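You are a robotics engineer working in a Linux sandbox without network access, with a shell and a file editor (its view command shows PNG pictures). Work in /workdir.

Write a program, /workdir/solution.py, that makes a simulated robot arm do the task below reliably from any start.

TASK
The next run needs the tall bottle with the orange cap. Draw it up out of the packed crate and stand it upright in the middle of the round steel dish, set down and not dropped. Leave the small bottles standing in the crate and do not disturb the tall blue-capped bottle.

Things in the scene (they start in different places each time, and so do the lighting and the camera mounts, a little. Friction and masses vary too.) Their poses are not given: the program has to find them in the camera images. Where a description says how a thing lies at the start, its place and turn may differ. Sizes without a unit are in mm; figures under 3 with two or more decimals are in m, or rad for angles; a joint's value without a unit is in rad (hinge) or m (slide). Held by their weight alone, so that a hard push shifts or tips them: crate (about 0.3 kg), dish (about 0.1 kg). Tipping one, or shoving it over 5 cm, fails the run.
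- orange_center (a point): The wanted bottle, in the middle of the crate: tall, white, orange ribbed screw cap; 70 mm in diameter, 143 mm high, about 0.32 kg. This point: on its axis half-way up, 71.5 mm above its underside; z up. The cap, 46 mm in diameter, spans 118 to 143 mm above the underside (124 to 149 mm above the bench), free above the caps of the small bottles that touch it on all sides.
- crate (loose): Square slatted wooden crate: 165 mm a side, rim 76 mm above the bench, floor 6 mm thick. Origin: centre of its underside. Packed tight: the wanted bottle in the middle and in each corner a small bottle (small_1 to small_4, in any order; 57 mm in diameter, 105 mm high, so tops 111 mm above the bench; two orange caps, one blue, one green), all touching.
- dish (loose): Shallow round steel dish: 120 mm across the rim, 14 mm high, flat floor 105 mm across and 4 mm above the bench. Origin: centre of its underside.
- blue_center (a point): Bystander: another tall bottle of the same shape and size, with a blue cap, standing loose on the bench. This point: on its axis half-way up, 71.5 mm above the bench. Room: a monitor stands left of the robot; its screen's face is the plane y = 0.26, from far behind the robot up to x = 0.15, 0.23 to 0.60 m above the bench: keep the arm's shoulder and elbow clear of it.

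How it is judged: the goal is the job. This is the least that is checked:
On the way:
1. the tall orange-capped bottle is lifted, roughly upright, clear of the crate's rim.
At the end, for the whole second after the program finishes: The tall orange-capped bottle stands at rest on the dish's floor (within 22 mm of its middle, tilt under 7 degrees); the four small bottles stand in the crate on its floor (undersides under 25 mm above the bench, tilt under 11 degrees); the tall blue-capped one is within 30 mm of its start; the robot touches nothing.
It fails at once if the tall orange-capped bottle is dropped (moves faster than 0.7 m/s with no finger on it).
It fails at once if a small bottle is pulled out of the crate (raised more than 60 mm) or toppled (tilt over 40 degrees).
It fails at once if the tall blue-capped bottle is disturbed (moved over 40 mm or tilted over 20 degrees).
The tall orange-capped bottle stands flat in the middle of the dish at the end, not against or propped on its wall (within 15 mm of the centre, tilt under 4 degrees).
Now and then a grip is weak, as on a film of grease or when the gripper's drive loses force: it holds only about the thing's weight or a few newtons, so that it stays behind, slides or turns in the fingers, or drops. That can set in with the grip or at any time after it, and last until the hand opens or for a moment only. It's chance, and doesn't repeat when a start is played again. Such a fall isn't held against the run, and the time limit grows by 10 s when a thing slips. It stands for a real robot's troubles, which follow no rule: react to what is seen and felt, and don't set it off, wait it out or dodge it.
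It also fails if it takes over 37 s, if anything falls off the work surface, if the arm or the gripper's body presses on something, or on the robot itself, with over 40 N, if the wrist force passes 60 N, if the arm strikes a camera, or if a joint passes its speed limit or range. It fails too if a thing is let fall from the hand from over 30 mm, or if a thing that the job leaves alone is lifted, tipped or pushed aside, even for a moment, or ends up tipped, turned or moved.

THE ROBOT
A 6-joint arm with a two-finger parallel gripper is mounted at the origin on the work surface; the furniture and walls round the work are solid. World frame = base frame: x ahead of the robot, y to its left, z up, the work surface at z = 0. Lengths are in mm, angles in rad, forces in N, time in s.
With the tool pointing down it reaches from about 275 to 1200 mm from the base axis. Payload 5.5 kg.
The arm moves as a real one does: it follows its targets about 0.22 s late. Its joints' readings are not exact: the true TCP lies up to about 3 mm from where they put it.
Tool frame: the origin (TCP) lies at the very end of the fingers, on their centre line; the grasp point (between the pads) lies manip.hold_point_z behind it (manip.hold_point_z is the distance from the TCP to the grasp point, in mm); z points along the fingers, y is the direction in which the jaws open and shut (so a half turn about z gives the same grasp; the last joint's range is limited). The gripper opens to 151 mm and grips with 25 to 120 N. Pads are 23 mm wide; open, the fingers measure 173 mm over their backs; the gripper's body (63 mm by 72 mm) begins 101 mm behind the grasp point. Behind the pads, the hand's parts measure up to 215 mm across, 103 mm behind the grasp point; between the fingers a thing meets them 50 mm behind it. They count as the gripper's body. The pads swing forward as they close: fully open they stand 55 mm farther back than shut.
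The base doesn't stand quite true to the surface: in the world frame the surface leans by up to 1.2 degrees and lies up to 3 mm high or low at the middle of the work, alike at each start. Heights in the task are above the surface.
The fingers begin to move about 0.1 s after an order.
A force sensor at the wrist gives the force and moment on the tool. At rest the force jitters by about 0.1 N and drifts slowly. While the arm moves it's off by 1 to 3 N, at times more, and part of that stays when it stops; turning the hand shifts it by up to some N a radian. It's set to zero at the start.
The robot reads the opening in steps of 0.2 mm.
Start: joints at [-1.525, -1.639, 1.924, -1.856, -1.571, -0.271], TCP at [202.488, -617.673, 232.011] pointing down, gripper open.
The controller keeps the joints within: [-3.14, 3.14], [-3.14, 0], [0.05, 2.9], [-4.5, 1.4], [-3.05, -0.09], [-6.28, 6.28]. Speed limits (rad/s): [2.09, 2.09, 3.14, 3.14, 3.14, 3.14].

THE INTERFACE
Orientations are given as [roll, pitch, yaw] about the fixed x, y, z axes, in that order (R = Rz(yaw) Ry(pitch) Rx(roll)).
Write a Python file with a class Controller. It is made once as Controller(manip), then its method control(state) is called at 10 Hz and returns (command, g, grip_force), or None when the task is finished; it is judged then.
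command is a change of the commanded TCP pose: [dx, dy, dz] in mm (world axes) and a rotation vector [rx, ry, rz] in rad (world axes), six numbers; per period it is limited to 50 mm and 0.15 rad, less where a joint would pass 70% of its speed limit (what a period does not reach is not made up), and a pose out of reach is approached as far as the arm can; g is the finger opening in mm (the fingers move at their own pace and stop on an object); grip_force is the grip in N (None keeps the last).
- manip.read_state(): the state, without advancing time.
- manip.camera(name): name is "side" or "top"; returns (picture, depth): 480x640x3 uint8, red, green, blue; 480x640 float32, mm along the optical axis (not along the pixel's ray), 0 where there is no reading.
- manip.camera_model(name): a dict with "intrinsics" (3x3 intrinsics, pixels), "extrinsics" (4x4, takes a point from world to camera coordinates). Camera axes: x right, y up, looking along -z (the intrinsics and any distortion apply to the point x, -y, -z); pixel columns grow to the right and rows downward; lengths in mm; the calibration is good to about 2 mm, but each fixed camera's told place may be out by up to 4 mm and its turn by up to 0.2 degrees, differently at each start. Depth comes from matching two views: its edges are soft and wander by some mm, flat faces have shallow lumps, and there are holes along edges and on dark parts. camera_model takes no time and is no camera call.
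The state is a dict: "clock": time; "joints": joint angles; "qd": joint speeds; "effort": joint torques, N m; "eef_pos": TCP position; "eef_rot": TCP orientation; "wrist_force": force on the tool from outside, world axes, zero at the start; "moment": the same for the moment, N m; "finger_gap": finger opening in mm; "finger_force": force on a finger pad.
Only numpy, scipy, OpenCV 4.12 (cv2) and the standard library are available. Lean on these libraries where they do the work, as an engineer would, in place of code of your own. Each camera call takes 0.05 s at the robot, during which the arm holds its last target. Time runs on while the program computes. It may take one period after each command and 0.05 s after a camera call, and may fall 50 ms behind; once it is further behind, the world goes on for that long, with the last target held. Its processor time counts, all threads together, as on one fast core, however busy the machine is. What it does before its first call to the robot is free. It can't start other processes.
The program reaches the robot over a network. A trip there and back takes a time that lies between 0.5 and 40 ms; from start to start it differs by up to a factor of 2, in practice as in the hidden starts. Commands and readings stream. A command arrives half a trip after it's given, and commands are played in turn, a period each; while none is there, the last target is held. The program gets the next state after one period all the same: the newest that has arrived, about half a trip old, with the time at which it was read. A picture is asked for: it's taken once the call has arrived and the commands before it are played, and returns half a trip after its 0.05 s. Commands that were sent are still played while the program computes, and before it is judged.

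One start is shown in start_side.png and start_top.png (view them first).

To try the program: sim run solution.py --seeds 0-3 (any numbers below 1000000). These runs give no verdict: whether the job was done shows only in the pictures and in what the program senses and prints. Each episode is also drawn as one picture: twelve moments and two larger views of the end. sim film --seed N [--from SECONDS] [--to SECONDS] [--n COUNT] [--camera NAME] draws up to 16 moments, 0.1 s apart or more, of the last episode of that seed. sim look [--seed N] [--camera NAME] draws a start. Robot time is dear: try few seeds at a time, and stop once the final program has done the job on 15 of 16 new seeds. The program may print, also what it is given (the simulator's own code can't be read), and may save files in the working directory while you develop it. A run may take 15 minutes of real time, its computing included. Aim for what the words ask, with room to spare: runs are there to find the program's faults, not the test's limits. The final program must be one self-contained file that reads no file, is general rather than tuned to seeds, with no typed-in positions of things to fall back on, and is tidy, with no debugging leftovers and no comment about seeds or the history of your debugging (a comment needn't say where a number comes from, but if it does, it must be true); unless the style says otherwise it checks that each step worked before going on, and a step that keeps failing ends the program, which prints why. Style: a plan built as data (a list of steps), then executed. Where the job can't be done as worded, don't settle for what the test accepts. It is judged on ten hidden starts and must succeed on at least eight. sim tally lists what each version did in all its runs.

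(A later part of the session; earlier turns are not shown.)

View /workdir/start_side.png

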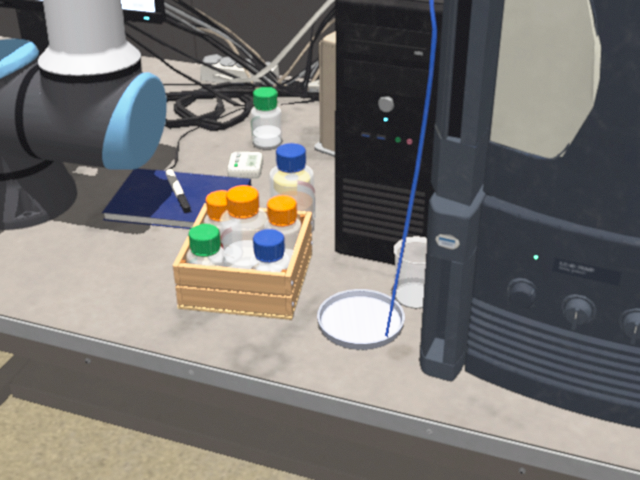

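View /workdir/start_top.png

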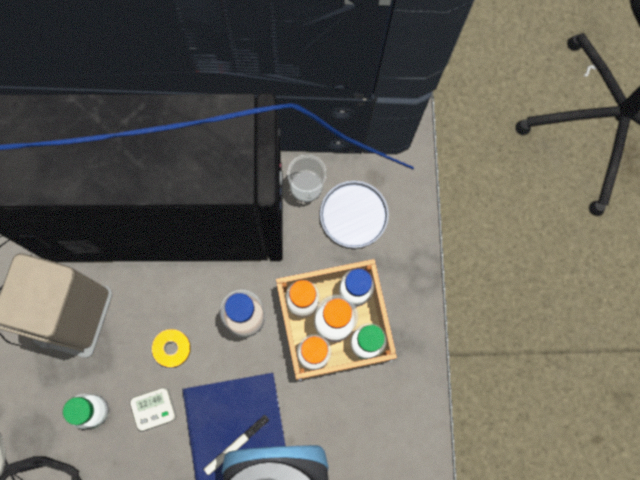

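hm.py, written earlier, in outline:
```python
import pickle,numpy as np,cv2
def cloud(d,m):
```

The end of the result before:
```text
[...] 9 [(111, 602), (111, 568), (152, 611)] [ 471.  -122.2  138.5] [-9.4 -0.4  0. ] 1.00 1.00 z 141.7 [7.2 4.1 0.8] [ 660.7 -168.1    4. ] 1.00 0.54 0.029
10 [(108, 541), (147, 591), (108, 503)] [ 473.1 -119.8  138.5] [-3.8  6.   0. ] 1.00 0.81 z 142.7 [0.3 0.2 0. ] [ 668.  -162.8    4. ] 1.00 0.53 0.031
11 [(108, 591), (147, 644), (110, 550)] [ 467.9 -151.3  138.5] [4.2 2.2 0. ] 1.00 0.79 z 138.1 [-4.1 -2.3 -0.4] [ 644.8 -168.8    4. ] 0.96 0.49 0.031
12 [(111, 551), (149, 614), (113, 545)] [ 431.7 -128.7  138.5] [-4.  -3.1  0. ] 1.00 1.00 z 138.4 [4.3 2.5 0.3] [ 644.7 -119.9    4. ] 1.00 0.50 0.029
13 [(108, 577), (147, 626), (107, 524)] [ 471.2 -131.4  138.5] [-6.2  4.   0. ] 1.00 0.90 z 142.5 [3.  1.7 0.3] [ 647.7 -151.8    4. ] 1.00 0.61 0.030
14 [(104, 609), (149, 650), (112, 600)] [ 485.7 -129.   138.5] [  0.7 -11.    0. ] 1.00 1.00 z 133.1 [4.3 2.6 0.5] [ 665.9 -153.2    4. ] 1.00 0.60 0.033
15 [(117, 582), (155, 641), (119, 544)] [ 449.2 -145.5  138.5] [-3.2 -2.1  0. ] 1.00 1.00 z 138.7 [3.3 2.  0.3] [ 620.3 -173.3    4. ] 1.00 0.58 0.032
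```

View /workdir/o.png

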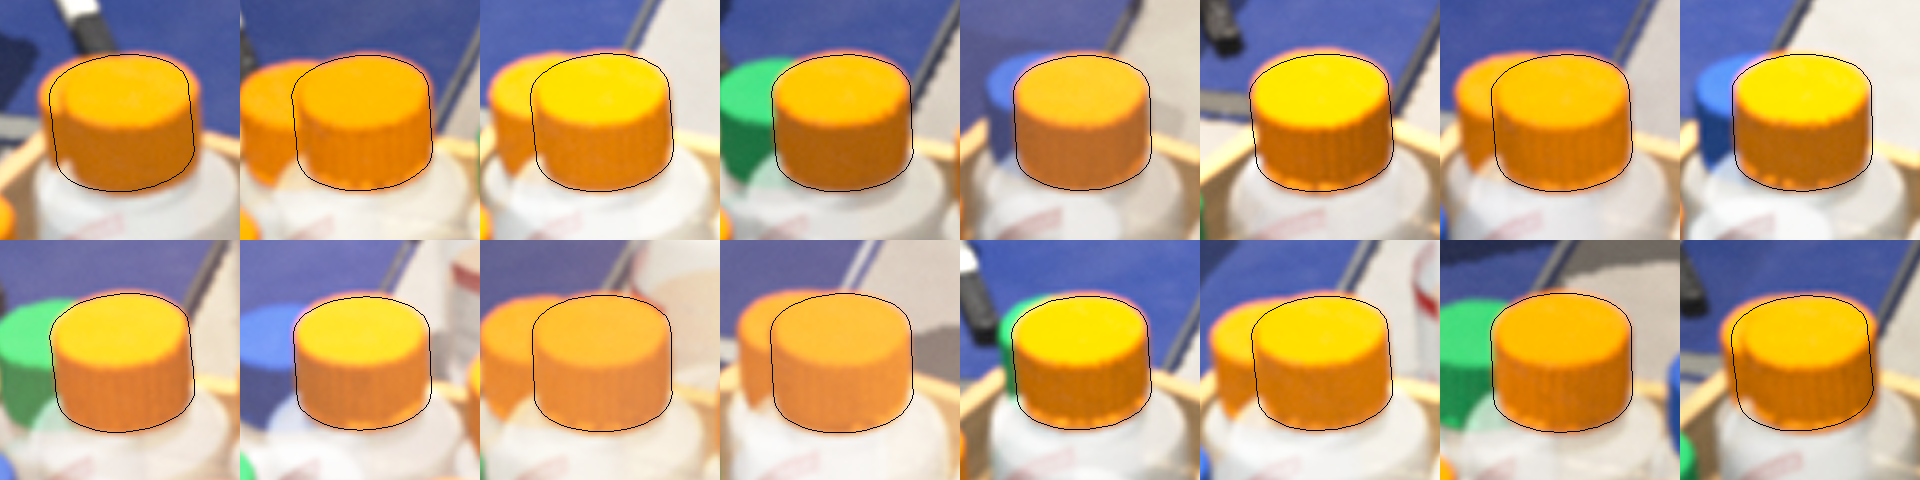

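```bash
cd /workdir; cat > sh.py <<'E'
from hm import *
for d in D[:4]:
    P=np.vstack([cloud(d[c][0][1],d[c+'_m'])[d[c][0][1]>0] for c in('top','side')])
    P=P[(P[:,2]>228)&(P[:,2]<600)&(P[:,0]<300)&(P[:,0]>0)&(abs(P[:,1])<130)]
    print([round(np.percentile(P[:,0]*np.sin(q+1.525)+P[:,1]*np.cos(q+1.525),99.8)) for q in(-.7,-.55,-.44,-.35)])
E
python3 sh.py
cat vis.py > t1.py; cat >> t1.py <<'E'
from scipy.spatial.transform import Rotation as Rot
import pickle,os
np.set_printoptions(precision=1,suppress=True,linewidth=170)
class Controller:
    def __init__(s,m):
        s.m=m;s.g=s.run();s.gap=150;s.tag='';s.pics=[]
    def control(s,st):
        s.st=st
        c=next(s.g,None)
        print('%.2f'%st['clock'],s.tag,st['eef_pos'],st['wrist_force'],'%.1f %.1f %.1f'%(s.gap,st['finger_gap'],st['finger_force']))
        return None if c is None else (c,s.gap,50)
    def move(s,p,T,rv=np.zeros(3)):
        n=int(T*10);u=np.linspace(0,1,n+1);f=np.diff(u**3*(10-15*u+6*u*u));d=np.r_[p-s.p,rv];s.p=p.copy()
        for k in f: yield d*k
    def wait(s,n):
        for _ in range(n): yield np.zeros(6)
    def snap(s):
        s.pics.append({'st':s.st,**{c:[s.m.camera(c)] for c in('top','side')},**{c+'_m':s.m.camera_model(c) for c in('top','side')}})
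    def run(s):
        s.p=s.st['eef_pos'].copy()
        t,v=View(s.m,'top'),View(s.m,'side')
        c=max(orange_caps(t),key=lambda c:c[0][2])[0];z=138.5
        p,_=cap_pixel(t,t.at_height(t.pixel(c),z),5);a=t.at_height(p,z)
        q,_=cap_pixel(v,a,10);b=v.at_height(q,z);c=(a+b)/2
        d=find_dish(t)[0][1]-a;d[2]=0
        rv=(Rot.from_euler('xyz',[np.pi,0,0])*Rot.from_euler('xyz',s.st['eef_rot']).inv()).as_rotvec()
        s.gap=72
        yield from s.move(c+UP*45,2.5,rv);yield from s.wait(4);s.snap()
        s.tag='down';yield from s.move(c-UP*11,1);yield from s.wait(5);s.snap()
        s.tag='close'
        while s.gap>38: s.gap-=2;yield from s.wait(1)
        s.gap=0;yield from s.wait(5);s.snap()
        s.tag='lift';yield from s.move(s.p+UP*15,.7);yield from s.wait(5)
        yield from s.move(s.p+UP*105,1.5);yield from s.wait(4);s.snap()
        s.tag='carry';yield from s.move(s.p+d,1.5);yield from s.wait(2)
        s.tag='lower';yield from s.move(s.p-UP*110,1.2);yield from s.wait(5);s.snap()
        f0=s.st['wrist_force'][2];s.tag='touch'
        for _ in range(25):
            if s.st['wrist_force'][2]-f0>2.5:break
            s.p[2]-=1;yield np.r_[0,0,-1,0,0,0.]
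        yield from s.move(np.r_[s.p[:2],s.st['eef_pos'][2]],.1);yield from s.wait(5)
        s.tag='open';s.gap=72;yield from s.wait(6)
        yield from s.move(s.p+UP*60,.8);yield from s.move(s.p+[-60,-150,0],1.2);yield from s.wait(3);s.snap()
        pickle.dump(s.pics,open('t1.pkl','wb'))
E
sim run t1.py --seeds 14
```

```text
[230, 247, 256, 262]
[231, 247, 257, 262]
[231, 248, 257, 263]
[228, 246, 257, 264]
seed 14: stopped at 1.72 s: the arm or the gripper's body pressed on something with over 40 N (arm upper on monitor_c3) (1.72 s)
  peaks (forces smoothed over 0.04 s; joint_speed as a share of its limit): {'wrist_N': 5.97, 'joint_speed': 0.35}
  printed:
    0.00  [ 202.5 -617.7  232. ] [0. 0. 0.] 72.0 150.7 0.0
    0.23  [ 202.5 -617.7  232. ] [-0.1 -0.1 -0.1] 72.0 150.7 0.0
    0.33  [ 202.6 -617.5  232. ] [ 0.1 -0.3 -0. ] 72.0 141.9 0.0
    0.42  [ 203.  -616.7  231.9] [-0.2 -0.2  0.1] 72.0 128.3 0.0
    0.53  [ 204.4 -614.4  231.7] [-0.2 -0.  -0.1] 72.0 111.2 0.0
    0.62  [ 207.3 -609.6  231.2] [-0.8 -0.5  0.2] 72.0 91.4 0.0
    0.72  [ 212.1 -601.4  230.4] [-1.  -0.2 -0.9] 72.0 73.9 0.0
    0.82  [ 219.3 -589.4  229.2] [-0.5 -0.1  0.2] 72.0 72.0 0.0
    0.93  [ 229.  -573.3  227.7] [-0.3 -0.6 -0.4] 72.0 72.0 0.0
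    1.02  [ 241.2 -553.   225.8] [-0.9 -0.4  0.2] 72.0 72.0 0.0
    1.12  [ 255.9 -528.7  223.4] [-0.7 -0.9 -0.5] 72.0 72.0 0.0
    1.23  [ 272.7 -500.8  220.7] [-1.1 -0.5  0. ] 72.0 72.0 0.0
    1.32  [ 291.3 -470.   217.7] [ 0.1 -1.  -1.3] 72.0 72.0 0.0
    1.43  [ 311.2 -436.9  214.3] [-0.6 -0.7  0.8] 72.0 72.0 0.0
    1.52  [ 331.9 -402.3  210.8] [ 1.  -0.8 -0.6] 72.0 72.0 0.0
    1.62  [ 352.9 -367.1  207.1] [ 1.2  0.1 -0.9] 72.0 72.0 0.0
seed 14 drawn, picture: /workdir/pics/film_17_14.png
1 run
```

```bash
cd /workdir; cat > ik.py <<'E'
import numpy as np
def arm(p,tool=np.array([0,0,-1.])):
    w=np.array(p,float)-tool*399.0
    r=np.hypot(*w[:2]);q1=np.arctan2(w[1],w[0])-np.arcsin(174.15/r)
    e=np.array([np.cos(q1),np.sin(q1),0]);n=np.array([-e[1],e[0],0])
    k=np.cross(tool,n);k/=np.linalg.norm(k);w=w-119.85*k
    a,h=w@e,w[2]-180.7;D=np.hypot(a,h)
    el=np.arctan2(h,a)+np.arccos((612.7**2+D*D-571.55**2)/(2*612.7*D))
    s=np.linspace(0,612.7,100)[:,None]
    P=176*n+[0,0,180.7]+s*(e*np.cos(el)+[0,0,np.sin(el)])
    Q=np.c_[np.minimum(P[:,0],150),np.full(100,260),np.clip(P[:,2],230,600)]
    return round(q1,2),round(-el,2),round(np.linalg.norm(P-Q,axis=1).min())
if __name__=='__main__':
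  print(arm([202.5,-617.7,232]),arm([353,-367,207]),arm([363,-350,205]),arm([373,-332,203]))
  for z in(127,180,250,280):
    print(z)
    for y in(-90,-105,-130,-160,-200,-300,-400):print(y,[arm([x,y,z])[2] for x in(400,413,430,450,470,490,550,600,660)])
E
python3 ik.py
```

View /workdir/pics/film_17_14.png

```text
(np.float64(-1.53), np.float64(-1.64), 224) (np.float64(-1.15), np.float64(-1.89), 60) (np.float64(-1.12), np.float64(-1.9), 53) (np.float64(-1.08), np.float64(-1.91), 47)
127
-90 [1, 1, 10, 24, 36, 46, 72, 88, 98]
-105 [0, 0, 11, 25, 37, 47, 73, 90, 100]
-130 [1, 2, 14, 28, 40, 50, 77, 93, 103]
-160 [0, 8, 21, 33, 45, 56, 82, 99, 107]
-200 [12, 22, 33, 45, 56, 66, 91, 108, 112]
-300 [62, 69, 77, 86, 94, 102, 124, 130, 125]
-400 [123, 127, 132, 139, 144, 150, 151, 145, 140]
180
-90 [0, 1, 0, 13, 25, 36, 63, 80, 96]
-105 [1, 1, 0, 13, 26, 37, 64, 82, 98]
-130 [1, 1, 3, 16, 28, 39, 67, 85, 102]
-160 [0, 1, 8, 21, 33, 44, 72, 90, 106]
-200 [1, 8, 19, 31, 43, 53, 80, 98, 111]
-300 [46, 53, 61, 71, 80, 88, 111, 128, 124]
-400 [107, 111, 117, 123, 129, 136, 149, 144, 139]
250
-90 [1, 0, 1, 4, 17, 28, 55, 73, 90]
-105 [1, 0, 1, 5, 17, 28, 56, 74, 92]
-130 [1, 0, 0, 7, 19, 30, 58, 77, 95]
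-160 [1, 0, 0, 11, 23, 34, 62, 81, 100]
-200 [1, 0, 8, 20, 31, 42, 70, 89, 108]
-300 [33, 39, 48, 58, 67, 76, 100, 117, 123]
-400 [91, 96, 102, 109, 115, 122, 141, 143, 138]
280
-90 [0, 1, 1, 3, 15, 26, 53, 71, 88]
-105 [0, 1, 1, 2, 15, 26, 54, 72, 90]
-130 [0, 1, 0, 5, 16, 27, 56, 75, 93]
-160 [0, 1, 0, 8, 20, 31, 60, 79, 98]
-200 [1, 1, 5, 17, 28, 39, 67, 86, 105]
-300 [29, 36, 44, 54, 63, 72, 96, 114, 123]
-400 [87, 92, 98, 104, 111, 118, 137, 143, 138]
```

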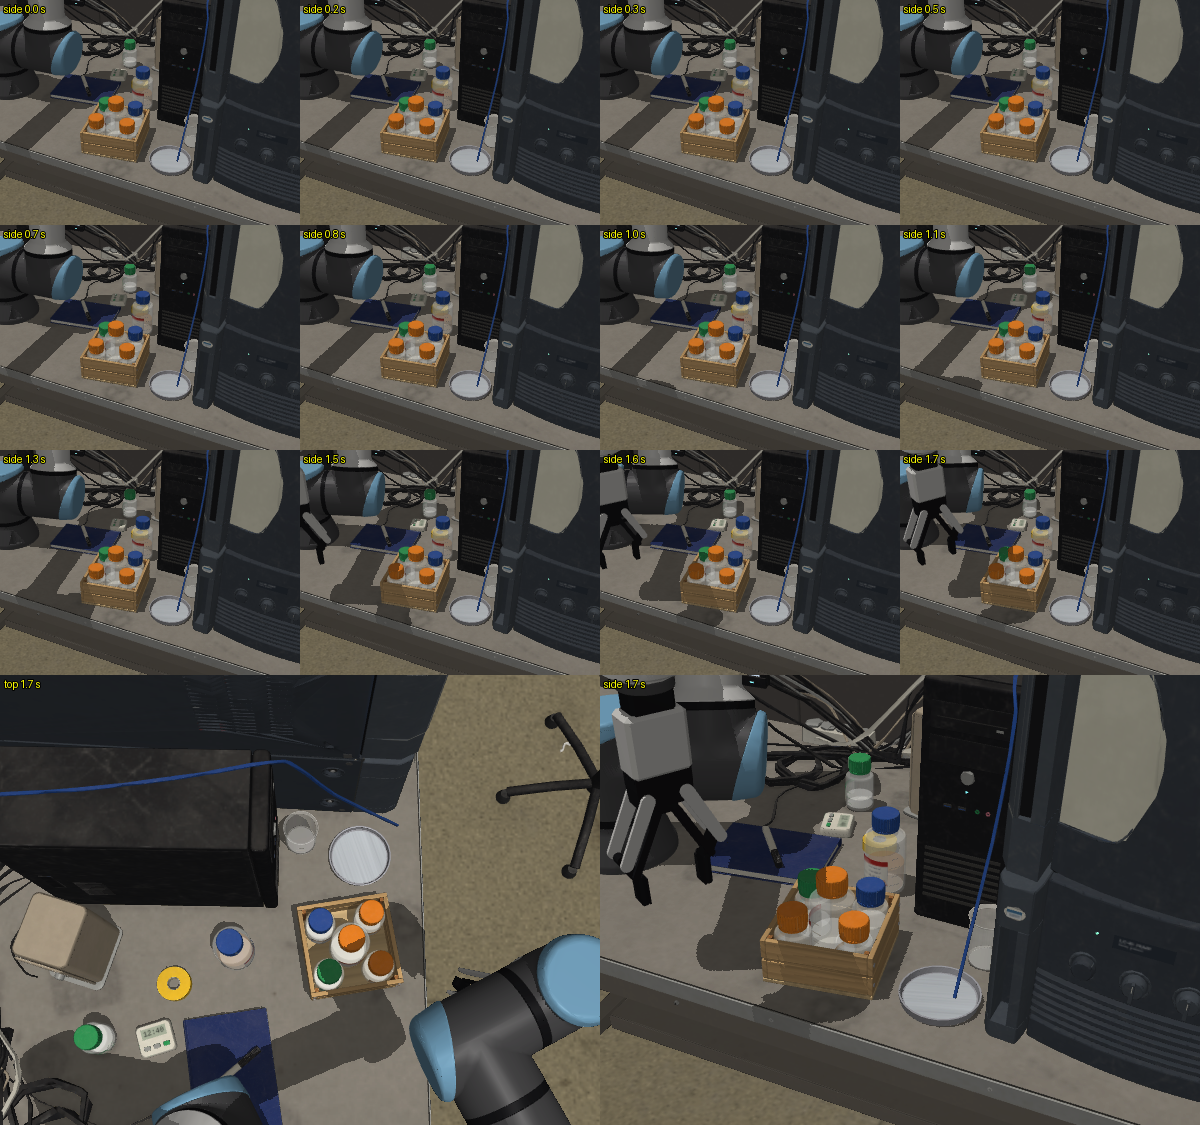

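```bash
cd /workdir; cat > ik2.py <<'E'
from ik import *
def frame(th,az):
    th,az=np.radians([th,az]);b=np.array([np.sin(th)*np.cos(az),np.sin(th)*np.sin(az),np.cos(th)]);y=np.array([np.sin(az),-np.cos(az),0]);return np.c_[np.cross(y,-b),y,-b]
for p in([400,-100,255],[413,-151,255],[454,-105,255],[490,-140,255],[590,-110,255],[645,-115,255]):
    print(p)
    for th in(20,25,30,35,40):print('  ',th,[arm(p,frame(th,az)[:,2])[2] for az in(-30,-45,-60,-75,-90,-105,-120,-135,-150)])
c=np.array([[692,-10,434],[704,-37,386],[707,-75,305],[707,-112,233],[708,-140,190],[709,-179,137],[711,-220,76]],float)
c=np.vstack([np.linspace(a,b,20) for a,b in zip(c,c[1:])])
wall=np.array([[748,y,z] for y in range(-240,0,5) for z in range(0,700,5)],float)
def dist(P,p,R,g):
    L=(P-p)@R;L[:,2]*=-1;best=1e9
    for hx,hy,z0,z1 in((11.5,g/2+11,3,45),(16,g/2+34,45,120),(32,42,120,190),(45,45,190,280),(55,55,280,460)):
        q=np.maximum(np.c_[abs(L[:,0])-hx,abs(L[:,1])-hy,np.maximum(z0-L[:,2],L[:,2]-z1)],0);best=min(best,np.linalg.norm(q,axis=1).min())
    return round(best)
for p in([668,-163],[666,-153],[662,-176],[645,-120],[646,-195]):
  print(p,[(az,min(dist(c,np.r_[p,z],frame(30,az),46) for z in range(130,255,5)),dist(c,np.r_[p,130],frame(30,az),60),dist(wall,np.r_[p,130],frame(30,az),60)) for az in(-75,-90,-105,-120,-135,-150)])
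E
python3 ik2.py
```

```text
[400, -100, 255]
   20 [51, 46, 37, 23, 4, 1, 1, 1, 1]
   25 [68, 65, 57, 43, 21, 1, 0, 2, 1]
   30 [85, 84, 77, 63, 41, 9, 1, 1, 2]
   35 [101, 102, 97, 84, 62, 28, 0, 0, 0]
   40 [116, 119, 116, 106, 84, 51, 4, 0, 22]
[413, -151, 255]
   20 [68, 67, 61, 51, 35, 13, 0, 1, 1]
   25 [86, 86, 82, 71, 54, 29, 0, 1, 1]
   30 [103, 105, 102, 93, 75, 48, 11, 1, 1]
   35 [119, 123, 122, 114, 97, 69, 29, 1, 1]
   40 [123, 134, 142, 136, 119, 92, 50, 0, 11]
[454, -105, 255]
   20 [75, 72, 65, 53, 37, 15, 1, 0, 1]
   25 [90, 88, 82, 70, 52, 25, 1, 1, 0]
   30 [104, 105, 100, 88, 68, 39, 1, 1, 1]
   35 [113, 121, 117, 107, 87, 56, 13, 0, 2]
   40 [115, 124, 134, 126, 106, 75, 29, 1, 1]
[490, -140, 255]
   20 [95, 94, 90, 81, 67, 49, 25, 0, 0]
   25 [109, 110, 107, 98, 82, 60, 31, 1, 1]
   30 [115, 123, 124, 115, 99, 74, 41, 1, 1]
   35 [117, 125, 134, 134, 117, 91, 53, 5, 1]
   40 [118, 127, 137, 147, 136, 109, 68, 14, 1]
[590, -110, 255]
   20 [106, 110, 114, 108, 98, 83, 66, 48, 32]
   25 [107, 112, 117, 121, 109, 91, 69, 45, 22]
   30 [109, 114, 120, 125, 121, 101, 74, 43, 13]
   35 [110, 116, 123, 129, 135, 113, 81, 44, 5]
   40 [111, 118, 126, 133, 140, 126, 91, 47, 1]
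[645, -115, 255]
   20 [105, 109, 112, 115, 117, 105, 90, 75, 62]
   25 [107, 111, 115, 119, 122, 112, 94, 74, 55]
   30 [108, 113, 118, 123, 127, 122, 99, 73, 49]
   35 [109, 115, 121, 127, 131, 132, 106, 74, 44]
   40 [110, 117, 123, 130, 136, 140, 114, 78, 41]
[668, -163] [(-75, 3, 0, 0), (-90, 6, 0, 16), (-105, 6, 0, 21), (-120, 7, 2, 29), (-135, 11, 9, 41), (-150, 19, 19, 52)]
[666, -153] [(-75, 1, 0, 2), (-90, 8, 2, 18), (-105, 7, 4, 23), (-120, 9, 6, 31), (-135, 13, 8, 43), (-150, 19, 16, 54)]
[662, -176] [(-75, 10, 3, 5), (-90, 13, 6, 22), (-105, 12, 5, 27), (-120, 15, 12, 35), (-135, 22, 21, 47), (-150, 30, 30, 58)]
[645, -120] [(-75, 0, 0, 13), (-90, 6, 0, 39), (-105, 10, 4, 43), (-120, 19, 15, 52), (-135, 32, 30, 64), (-150, 39, 42, 75)]
[646, -195] [(-75, 29, 22, 23), (-90, 30, 23, 38), (-105, 32, 27, 42), (-120, 37, 34, 51), (-135, 44, 44, 63), (-150, 52, 52, 74)]
```

```bash
cd /workdir; cat > ik3.py <<'E'
from ik import *
exec(open('ik2.py').read().split('for p in')[0])
a=np.array([202.5,-617.7,232])
for b in([400,-100,185],[413,-151,185],[490,-130,185]):
    b=np.array(b)
    print([arm(a+(b-a)*u,frame(35*u,-60)[:,2])[2] for u in np.linspace(0,1,11)])
E
python3 ik3.py
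python3 - <<'E'
s=open('/workdir/t1.py').read()
s=s.replace("rv=(Rot.from_euler('xyz',[np.pi,0,0])*","R=Rot.from_euler('xyz',[180,35,-60],degrees=True);tz=R.apply([0,0,1]);print(tz);g=c+UP*3+tz*13\n        rv=(R*")
s=s.replace("c+UP*45","g+UP*50").replace("c-UP*11","g").replace("s.move(s.p+d,1.5)","s.move(s.p+d,1.8,UP*np.radians(-60))").replace("s.tag='open';s.gap=72","s.tag='open';s.gap=60").replace("s.move(s.p+UP*60,.8);yield from s.move(s.p+[-60,-150,0],1.2)","s.move(s.p-tz*80,1)")
open('/workdir/t1.py','w').write(s)
E
sim run t1.py --seeds 14
```

```text
[224, 200, 179, 159, 143, 130, 120, 113, 109, 108, 109]
[224, 204, 186, 171, 158, 148, 141, 137, 134, 134, 135]
[224, 203, 184, 169, 158, 150, 146, 144, 144, 142, 134]
seed 14: ran (19.59 s)
  peaks (forces smoothed over 0.04 s; joint_speed as a share of its limit): {'wrist_N': 15.34, 'joint_speed': 0.3}
  printed:
    [-0.3  0.5 -0.8]
    0.00  [ 202.5 -617.7  232. ] [0. 0. 0.] 72.0 150.7 0.0
    0.23  [ 202.5 -617.7  232. ] [-0.  -0.1 -0.1] 72.0 150.7 0.0
    0.33  [ 202.6 -617.5  232. ] [ 0.1 -0.3 -0.1] 72.0 141.9 0.0
    0.42  [ 203.  -616.7  231.9] [-0.2 -0.1  0.1] 72.0 128.3 0.0
    0.53  [ 204.4 -614.3  231.6] [-0.3  0.1 -0.1] 72.0 111.2 0.0
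    0.62  [ 207.2 -609.4  231.1] [-0.8 -0.3  0.2] 72.0 91.4 0.0
    0.72  [ 212.  -601.2  230.2] [-1.1 -0.  -0.8] 72.0 73.9 0.0
    0.82  [ 219.1 -589.   228.9] [-0.6  0.1  0.3] 72.0 72.0 0.0
    0.93  [ 228.7 -572.7  227.2] [-0.4 -0.4 -0.3] 72.0 72.0 0.0
    1.02  [ 240.9 -552.1  224.9] [-1.  -0.2  0.2] 72.0 72.0 0.0
    1.12  [ 255.4 -527.6  222.3] [-0.8 -0.7 -0.4] 72.0 72.0 0.0
    1.23  [ 272.  -499.4  219.2] [-1.2 -0.4  0.2] 72.0 72.0 0.0
    1.32  [ 290.3 -468.2  215.8] [ 0.  -0.9 -1.2] 72.0 72.0 0.0
    1.43  [ 309.9 -434.7  212.2] [-0.7 -0.6  0.8] 72.0 72.0 0.0
    1.52  [ 330.3 -399.6  208.5] [ 0.9 -0.8 -0.5] 72.0 72.0 0.0
    1.62  [ 350.9 -363.9  204.7] [ 1.1  0.1 -0.8] 72.0 72.0 0.0
    1.73  [ 371.2 -328.3  200.9] [-0.2 -0.9 -0.9] 72.0 72.0 0.0
    1.82  [ 390.7 -293.9  197.4] [ 1.5 -0.3  0.3] 72.0 72.0 0.0
    1.93  [ 408.9 -261.4  194.1] [0.1 0.1 0. ] 72.0 72.0 0.0
    2.02  [ 425.5 -231.6  191.1] [ 0.8  1.2 -0.5] 72.0 72.0 0.0
    2.12  [ 440.1 -205.3  188.5] [ 0.2  1.  -0.1] 72.0 72.0 0.0
    2.23  [ 452.5 -182.7  186.2] [0.4 0.9 0.2] 72.0 72.0 0.0
    2.33  [ 462.5 -164.4  184.4] [-0.8  0.9  0.2] 72.0 72.0 0.0
    2.42  [ 470.1 -150.4  183. ] [ 0.1  1.1 -0.5] 72.0 72.0 0.0
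    2.52  [ 475.5 -140.5  182. ] [ 0.6  1.1 -0. ] 72.0 72.0 0.0
    2.62  [ 478.9 -134.3  181.4] [ 0.5  1.  -0.2] 72.0 72.0 0.0
    2.73  [ 480.7 -130.9  181.1] [ 0.2  0.2 -0.2] 72.0 72.0 0.0
    2.83  [ 481.6 -129.2  180.9] [-0.1  0.2  0. ] 72.0 72.0 0.0
    2.92  [ 482.  -128.5  180.9] [-0.1  0.2 -0.3] 72.0 72.0 0.0
    3.02 down [ 482.2 -128.2  180.9] [-0.2  0.2 -0.2] 72.0 72.0 0.0
    3.26 down [ 482.3 -128.   180.8] [-0.1  0.2 -0. ] 72.0 72.0 0.0
    3.36 down [ 482.3 -128.   180.6] [-0.   0.2  0.1] 72.0 72.0 0.0
    3.46 down [ 482.4 -128.   179.6] [0.  0.1 0.3] 72.0 72.0 0.0
    3.56 down [ 482.4 -128.1  176.9] [0.1 0.2 0.4] 72.0 72.0 0.0
    3.66 down [ 482.4 -128.1  172.1] [-0.7  0.6  0. ] 72.0 72.0 0.0
    3.76 down [ 482.4 -128.1  165.3] [ 0.2 -0.   0.4] 72.0 72.0 0.0
    3.86 down [ 482.4 -128.1  157.2] [ 0.5  0.2 -0.3] 72.0 72.0 0.0
    3.96 down [ 482.4 -128.1  149.1] [0.4 0.1 0. ] 72.0 72.0 0.0
    4.06 down [ 482.3 -128.   141.9] [ 0.3  0.1 -0.6] 72.0 72.0 0.0
    4.16 down [ 482.3 -128.   136.7] [-0.6  0.1 -0.3] 72.0 72.0 0.0
    4.26 down [ 482.3 -127.9  133.6] [-0.6  0.5 -0.3] 72.0 72.0 0.0
    4.36 down [ 482.3 -128.   132. ] [ 0.2  0.2 -0.2] 72.0 72.0 0.0
    4.46 down [ 482.3 -128.   131.3] [ 0.1  0.1 -0.1] 72.0 72.0 0.0
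    4.56 down [ 482.3 -128.   131.1] [-0.   0.2  0.1] 72.0 72.0 0.0
    4.66 close [ 482.3 -128.   130.9] [-0.   0.1  0.1] 70.0 72.0 0.0
    4.88 close [ 482.3 -128.   130.9] [ 0.1  0.1 -0. ] 68.0 72.0 0.0
    4.98 close [ 482.3 -128.   130.8] [0.  0.  0.1] 66.0 70.1 0.0
    5.08 close [ 482.3 -128.   130.8] [0.1 0.  0.1] 64.0 68.0 0.0
    5.18 close [ 482.3 -128.   130.8] [-0.   0.2  0.1] 62.0 66.0 0.0
    5.28 close [ 482.3 -128.   130.8] [-0.   0.3  0.1] 60.0 63.9 0.0
    5.38 close [ 482.3 -128.   130.8] [-0.   0.1 -0. ] 58.0 62.0 0.0
    5.48 close [ 482.3 -128.   130.8] [-0.   0.1 -0.1] 56.0 60.1 0.0
    5.58 close [ 482.3 -128.   130.8] [ 0.1  0.1 -0. ] 54.0 58.0 0.0
    5.68 close [ 482.3 -128.   130.8] [-0.   0.1 -0.1] 52.0 56.1 0.0
    5.78 close [ 482.3 -128.   130.8] [-0.1  0.2 -0.1] 50.0 54.0 0.0
    5.88 close [ 482.3 -128.   130.8] [-0.   0.1 -0. ] 48.0 52.0 0.0
    5.98 close [ 482.4 -128.   130.9] [1.3 0.6 0.8] 46.0 50.1 0.6
    6.08 close [ 482.5 -128.   130.9] [1.5 0.6 1.1] 44.0 48.0 0.7
    6.18 close [ 482.6 -128.   131. ] [2.  0.9 1.8] 42.0 46.1 1.1
    6.28 close [ 482.7 -128.1  131.1] [2.3 1.3 5.3] 40.0 44.7 24.6
    6.38 close [ 482.8 -128.1  131.3] [2.7 0.8 8.8] 38.0 43.6 50.2
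    6.48 close [ 482.8 -128.1  131.3] [2.6 0.8 8.9] 0.0 43.6 50.2
    6.58 close [ 482.8 -128.1  131.3] [2.6 0.9 8.8] 0.0 43.6 50.2
    6.68 close [ 482.8 -128.1  131.3] [2.6 0.8 8.8] 0.0 43.6 50.2
    6.78 close [ 482.8 -128.1  131.3] [2.6 0.8 8.8] 0.0 43.6 50.2
    6.88 close [ 482.8 -128.1  131.3] [2.7 0.9 8.8] 0.0 43.6 50.2
    6.98 lift [ 482.8 -128.1  131.3] [2.5 0.9 8.8] 0.0 43.6 50.2
    7.21 lift [ 482.8 -128.1  131.3] [2.6 0.8 8.4] 0.0 43.6 50.2
    7.31 lift [ 482.7 -128.1  131.4] [2.3 0.8 4.6] 0.0 43.4 50.7
    7.41 lift [ 482.4 -128.   131.7] [ 0.4  0.1 -4.8] 0.0 43.4 51.8
    7.51 lift [ 482.2 -127.9  133.4] [ 0.3  0.2 -4.8] 0.0 43.4 51.8
    7.61 lift [ 482.2 -127.9  136.1] [-0.1  0.4 -4.7] 0.0 43.4 51.8
    7.71 lift [ 482.2 -128.   139.3] [ 0.5 -0.2 -4.7] 0.0 43.4 51.8
    7.81 lift [ 482.3 -128.   142.1] [-0.   0.3 -4.2] 0.0 43.4 51.8
    7.91 lift [ 482.3 -128.   144. ] [-0.1  0.1 -4. ] 0.0 43.4 51.8
    8.01 lift [ 482.3 -128.   144.9] [ 0.2  0.4 -4. ] 0.0 43.4 51.8
    8.11 lift [ 482.2 -128.   145.3] [ 0.3  0.1 -4.4] 0.0 43.4 51.8
    8.21 lift [ 482.3 -128.   145.5] [ 0.3  0.1 -4.4] 0.0 43.4 51.8
    8.31 lift [ 482.3 -128.   145.6] [ 0.3 -0.  -4.4] 0.0 43.4 51.8
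    8.41 lift [ 482.3 -128.   145.6] [ 0.2  0.  -4.4] 0.0 43.4 51.8
    8.51 lift [ 482.2 -128.   145.8] [ 0.4  0.  -4.5] 0.0 43.4 51.8
    8.61 lift [ 482.2 -127.9  146.5] [ 0.1  0.1 -4.9] 0.0 43.4 51.8
    8.71 lift [ 482.2 -127.9  148.5] [ 0.6 -0.2 -4.7] 0.0 43.4 51.8
    8.81 lift [ 482.2 -127.9  152.5] [ 0.5 -0.3 -4.9] 0.0 43.4 51.8
    8.91 lift [ 482.2 -128.   158.8] [ 0.3 -0.5 -5.2] 0.0 43.4 51.8
    9.01 lift [ 482.3 -128.   167.3] [ 0.4 -0.2 -5. ] 0.0 43.4 51.8
    9.11 lift [ 482.3 -128.   177.7] [-0.2  0.2 -5.7] 0.0 43.4 51.8
    9.21 lift [ 482.4 -128.1  189.4] [ 0.1  0.1 -4.9] 0.0 43.4 51.8
    9.31 lift [ 482.4 -128.1  201.8] [-0.5  0.5 -4.4] 0.0 43.4 51.8
    9.41 lift [ 482.4 -128.1  213.8] [-0.2 -0.  -4.3] 0.0 43.4 51.8
    9.51 lift [ 482.4 -128.1  224.8] [ 0.1  0.5 -3.8] 0.0 43.4 51.8
    9.61 lift [ 482.4 -128.1  234. ] [-0.5  0.4 -4. ] 0.0 43.4 51.8
    9.71 lift [ 482.4 -128.1  241.1] [ 0.1  0.3 -4. ] 0.0 43.4 51.8
    9.81 lift [ 482.4 -128.1  245.7] [-0.   0.3 -4.1] 0.0 43.4 51.8
    9.91 lift [ 482.3 -128.   248.4] [-0.6  0.3 -4.5] 0.0 43.4 51.8
    10.01 lift [ 482.3 -128.   249.7] [-0.2  0.3 -4.5] 0.0 43.4 51.8
    10.11 lift [ 482.3 -128.   250.2] [ 0.1  0.2 -4.3] 0.0 43.4 51.8
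    10.21 carry [ 482.3 -128.   250.4] [-0.1  0.1 -4.5] 0.0 43.4 51.8
    10.43 carry [ 482.2 -128.   250.6] [-0.   0.  -4.3] 0.0 43.4 51.8
    10.53 carry [ 482.4 -128.   250.6] [-0.1  0.1 -4.3] 0.0 43.4 51.8
    10.63 carry [ 483.1 -128.1  250.6] [-0.3  0.4 -4.3] 0.0 43.4 51.8
    10.73 carry [ 485.3 -128.3  250.6] [-0.1  0.3 -4.8] 0.0 43.4 51.8
    10.83 carry [ 489.6 -128.8  250.6] [ 0.1  0.6 -4.2] 0.0 43.4 51.8
    10.93 carry [ 496.6 -129.7  250.5] [-0.6  0.9 -4.2] 0.0 43.4 51.8
    11.03 carry [ 506.5 -130.9  250.4] [ 0.2  0.5 -3.6] 0.0 43.4 51.8
    11.13 carry [ 519.1 -132.5  250.2] [-0.1  0.7 -3.3] 0.0 43.4 51.8
    11.23 carry [ 534.1 -134.4  250. ] [-0.3  0.5 -5. ] 0.0 43.4 51.8
    11.33 carry [ 550.9 -136.7  249.7] [ 0.5  0.  -3.2] 0.0 43.4 51.8
    11.43 carry [ 568.6 -139.1  249.5] [-0.3  1.  -3.8] 0.0 43.4 51.8
    11.53 carry [ 586.6 -141.6  249.3] [-1.1 -0.5 -4.4] 0.0 43.4 51.8
    11.63 carry [ 603.9 -144.1  249.3] [ 0.8  0.4 -3.8] 0.0 43.4 51.8
    11.73 carry [ 619.6 -146.4  249.4] [-0.  -0.3 -4. ] 0.0 43.4 51.8
    11.83 carry [ 633.  -148.3  249.5] [ 0.6 -0.2 -4.7] 0.0 43.4 51.8
    11.93 carry [ 643.9 -149.8  249.8] [ 0.4  0.6 -4.4] 0.0 43.4 51.8
    12.03 carry [ 651.7 -150.8  250. ] [-0.3  0.3 -4.1] 0.0 43.4 51.8
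    12.13 carry [ 656.8 -151.4  250.2] [-0.1  0.3 -4.6] 0.0 43.4 51.8
    12.23 carry [ 659.7 -151.8  250.3] [ 0.3  0.7 -4.5] 0.0 43.4 51.8
    12.33 lower [ 661.1 -152.   250.4] [ 0.   0.3 -4.3] 0.0 43.4 51.8
    12.43 lower [ 661.7 -152.1  250.4] [ 0.1  0.2 -4.3] 0.0 43.4 51.8
    12.53 lower [ 662.  -152.1  250.2] [ 0.   0.1 -4. ] 0.0 43.4 51.8
    12.63 lower [ 662.2 -152.2  248.8] [-0.2  0.1 -3.4] 0.0 43.4 51.8
    12.73 lower [ 662.3 -152.3  245.1] [ 0.3  0.8 -3.6] 0.0 43.4 51.8
    12.83 lower [ 662.4 -152.3  238. ] [ 0.6  0.3 -3.3] 0.0 43.4 51.8
    12.93 lower [ 662.4 -152.3  227.2] [-0.5  0.5 -3.8] 0.0 43.4 51.8
    13.03 lower [ 662.5 -152.4  213.7] [-0.6  0.7 -4.3] 0.0 43.4 51.8
    13.13 lower [ 662.5 -152.5  198.3] [ 0.3  0.6 -4.3] 0.0 43.4 51.8
    13.23 lower [ 662.5 -152.4  182.7] [ 0.5  0.6 -4.7] 0.0 43.4 51.8
    13.33 lower [ 662.4 -152.3  168.5] [-0.1 -0.5 -5.3] 0.0 43.4 51.8
    13.43 lower [ 662.3 -152.3  157. ] [-0.1 -0.7 -5.1] 0.0 43.4 51.8
    13.53 lower [ 662.2 -152.1  149. ] [-0.2  0.1 -5. ] 0.0 43.4 51.8
    13.63 lower [ 662.1 -152.1  144.4] [-0.1  0.2 -4.5] 0.0 43.4 51.8
    13.73 lower [ 662.1 -152.1  142.1] [-0.1  0.  -4.6] 0.0 43.4 51.8
    13.83 lower [ 662.2 -152.1  141.2] [ 0.   0.1 -4.5] 0.0 43.4 51.8
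    13.93 lower [ 662.2 -152.1  140.7] [-0.1  0.2 -4.3] 0.0 43.4 51.8
    14.03 touch [ 662.2 -152.1  140.6] [ 0.   0.3 -4.4] 0.0 43.4 51.8
    14.26 touch [ 662.2 -152.1  140.5] [ 0.   0.3 -4.2] 0.0 43.4 51.8
    14.36 touch [ 662.2 -152.1  140.1] [ 0.1  0.3 -4.2] 0.0 43.4 51.8
    14.46 touch [ 662.2 -152.1  139.5] [-0.1  0.2 -4.3] 0.0 43.4 51.8
    14.56 touch [ 662.2 -152.1  138.6] [-0.2  0.1 -4.6] 0.0 43.4 51.8
    14.66 touch [ 662.2 -152.1  137.7] [ 0.   0.  -4.3] 0.0 43.4 51.8
    14.76 touch [ 662.2 -152.1  136.7] [-0.  -0.  -4.2] 0.0 43.4 51.8
    14.86 touch [ 662.2 -152.1  135.7] [ 0.   0.1 -4.3] 0.0 43.4 51.8
    14.96 touch [ 662.2 -152.1  134.7] [-0.4  0.1 -4.2] 0.0 43.4 51.8
    15.06 touch [ 662.2 -152.1  133.7] [-0.1 -0.2 -4.1] 0.0 43.4 51.8
    15.16 touch [ 662.2 -152.1  132.7] [-0.1 -0.  -4. ] 0.0 43.4 51.8
    15.26 touch [ 662.2 -152.1  131.7] [-0.1  0.2 -4.1] 0.0 43.4 51.8
    15.36 touch [ 662.2 -152.1  130.7] [-0.   0.3 -4.3] 0.0 43.4 51.8
    15.46 touch [ 662.2 -152.1  129.7] [-0.1  0.2 -4.1] 0.0 43.4 51.8
    15.56 touch [ 662.2 -152.1  128.7] [ 0.1 -0.  -4.2] 0.0 43.4 51.8
    15.66 touch [ 662.5 -152.2  128.1] [-1.3  1.2  7. ] 0.0 43.4 52.7
    15.76 touch [ 662.9 -152.3  127.9] [-2.7  2.2 15.9] 0.0 43.4 53.4
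    15.86 touch [ 662.9 -152.3  128. ] [-2.3  1.8 11.1] 0.0 43.4 53.0
    15.96 touch [ 662.7 -152.3  128.1] [-1.5  1.2  6.4] 0.0 43.4 52.6
    16.06 touch [ 662.6 -152.2  128.1] [-1.1  1.   4.1] 0.0 43.4 52.5
    16.16 touch [ 662.6 -152.3  128.2] [-0.8  0.9  3. ] 0.0 43.4 52.4
    16.26 open [ 662.5 -152.2  128.2] [-0.7  0.7  2.7] 60.0 43.4 52.3
    16.36 open [ 662.5 -152.2  128.2] [-0.5  0.7  2.4] 60.0 43.4 52.3
    16.46 open [ 662.5 -152.3  128.1] [-0. -0. -0.] 60.0 56.4 0.0
    16.56 open [ 662.5 -152.3  128.1] [ 0.   0.1 -0.1] 60.0 59.9 0.0
    16.66 open [ 662.5 -152.3  128.1] [-0.   0.1 -0.1] 60.0 59.9 0.0
    16.76 open [ 662.5 -152.3  128.1] [-0.1 -0.   0. ] 60.0 59.9 0.0
    16.86 open [ 662.5 -152.3  128.1] [ 0.   0.2 -0.1] 60.0 59.9 0.0
    16.96 open [ 662.5 -152.3  128.1] [ 0.   0.  -0.1] 60.0 59.9 0.0
    17.06 open [ 662.5 -152.4  128.3] [-0.2  0.3 -0.2] 60.0 59.9 0.0
    17.16 open [ 663.  -153.2  129.6] [-0.2  0.5 -0.4] 60.0 59.9 0.0
    17.26 open [ 664.2 -155.3  133.1] [-0.5  0.8 -0.7] 60.0 59.9 0.0
    17.36 open [ 666.4 -159.2  139.4] [-0.1  0.8 -0.7] 60.0 59.9 0.0
    17.46 open [ 669.6 -164.6  148.3] [ 0.2  0.4 -0.7] 60.0 59.9 0.0
    17.56 open [ 673.4 -171.1  158.9] [-0.5 -0.1  0. ] 60.0 59.9 0.0
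    17.66 open [ 677.2 -177.7  169.6] [-0.1 -0.4  0. ] 60.0 59.9 0.0
    17.76 open [ 680.5 -183.4  179. ] [-0.1  0.6  0.3] 60.0 59.9 0.0
    17.86 open [ 682.9 -187.5  185.9] [-0.3 -0.1  0.3] 60.0 59.9 0.0
    17.96 open [ 684.3 -190.   190.1] [ 0.4 -0.   0.5] 60.0 59.9 0.0
    18.06 open [ 685.  -191.1  192.1] [ 0.4 -0.2  0.1] 60.0 59.9 0.0
    18.16 open [ 685.2 -191.6  192.9] [ 0.2  0.1 -0.2] 60.0 59.9 0.0
seed 14 drawn, picture: /workdir/pics/film_18_14.png
1 run
```

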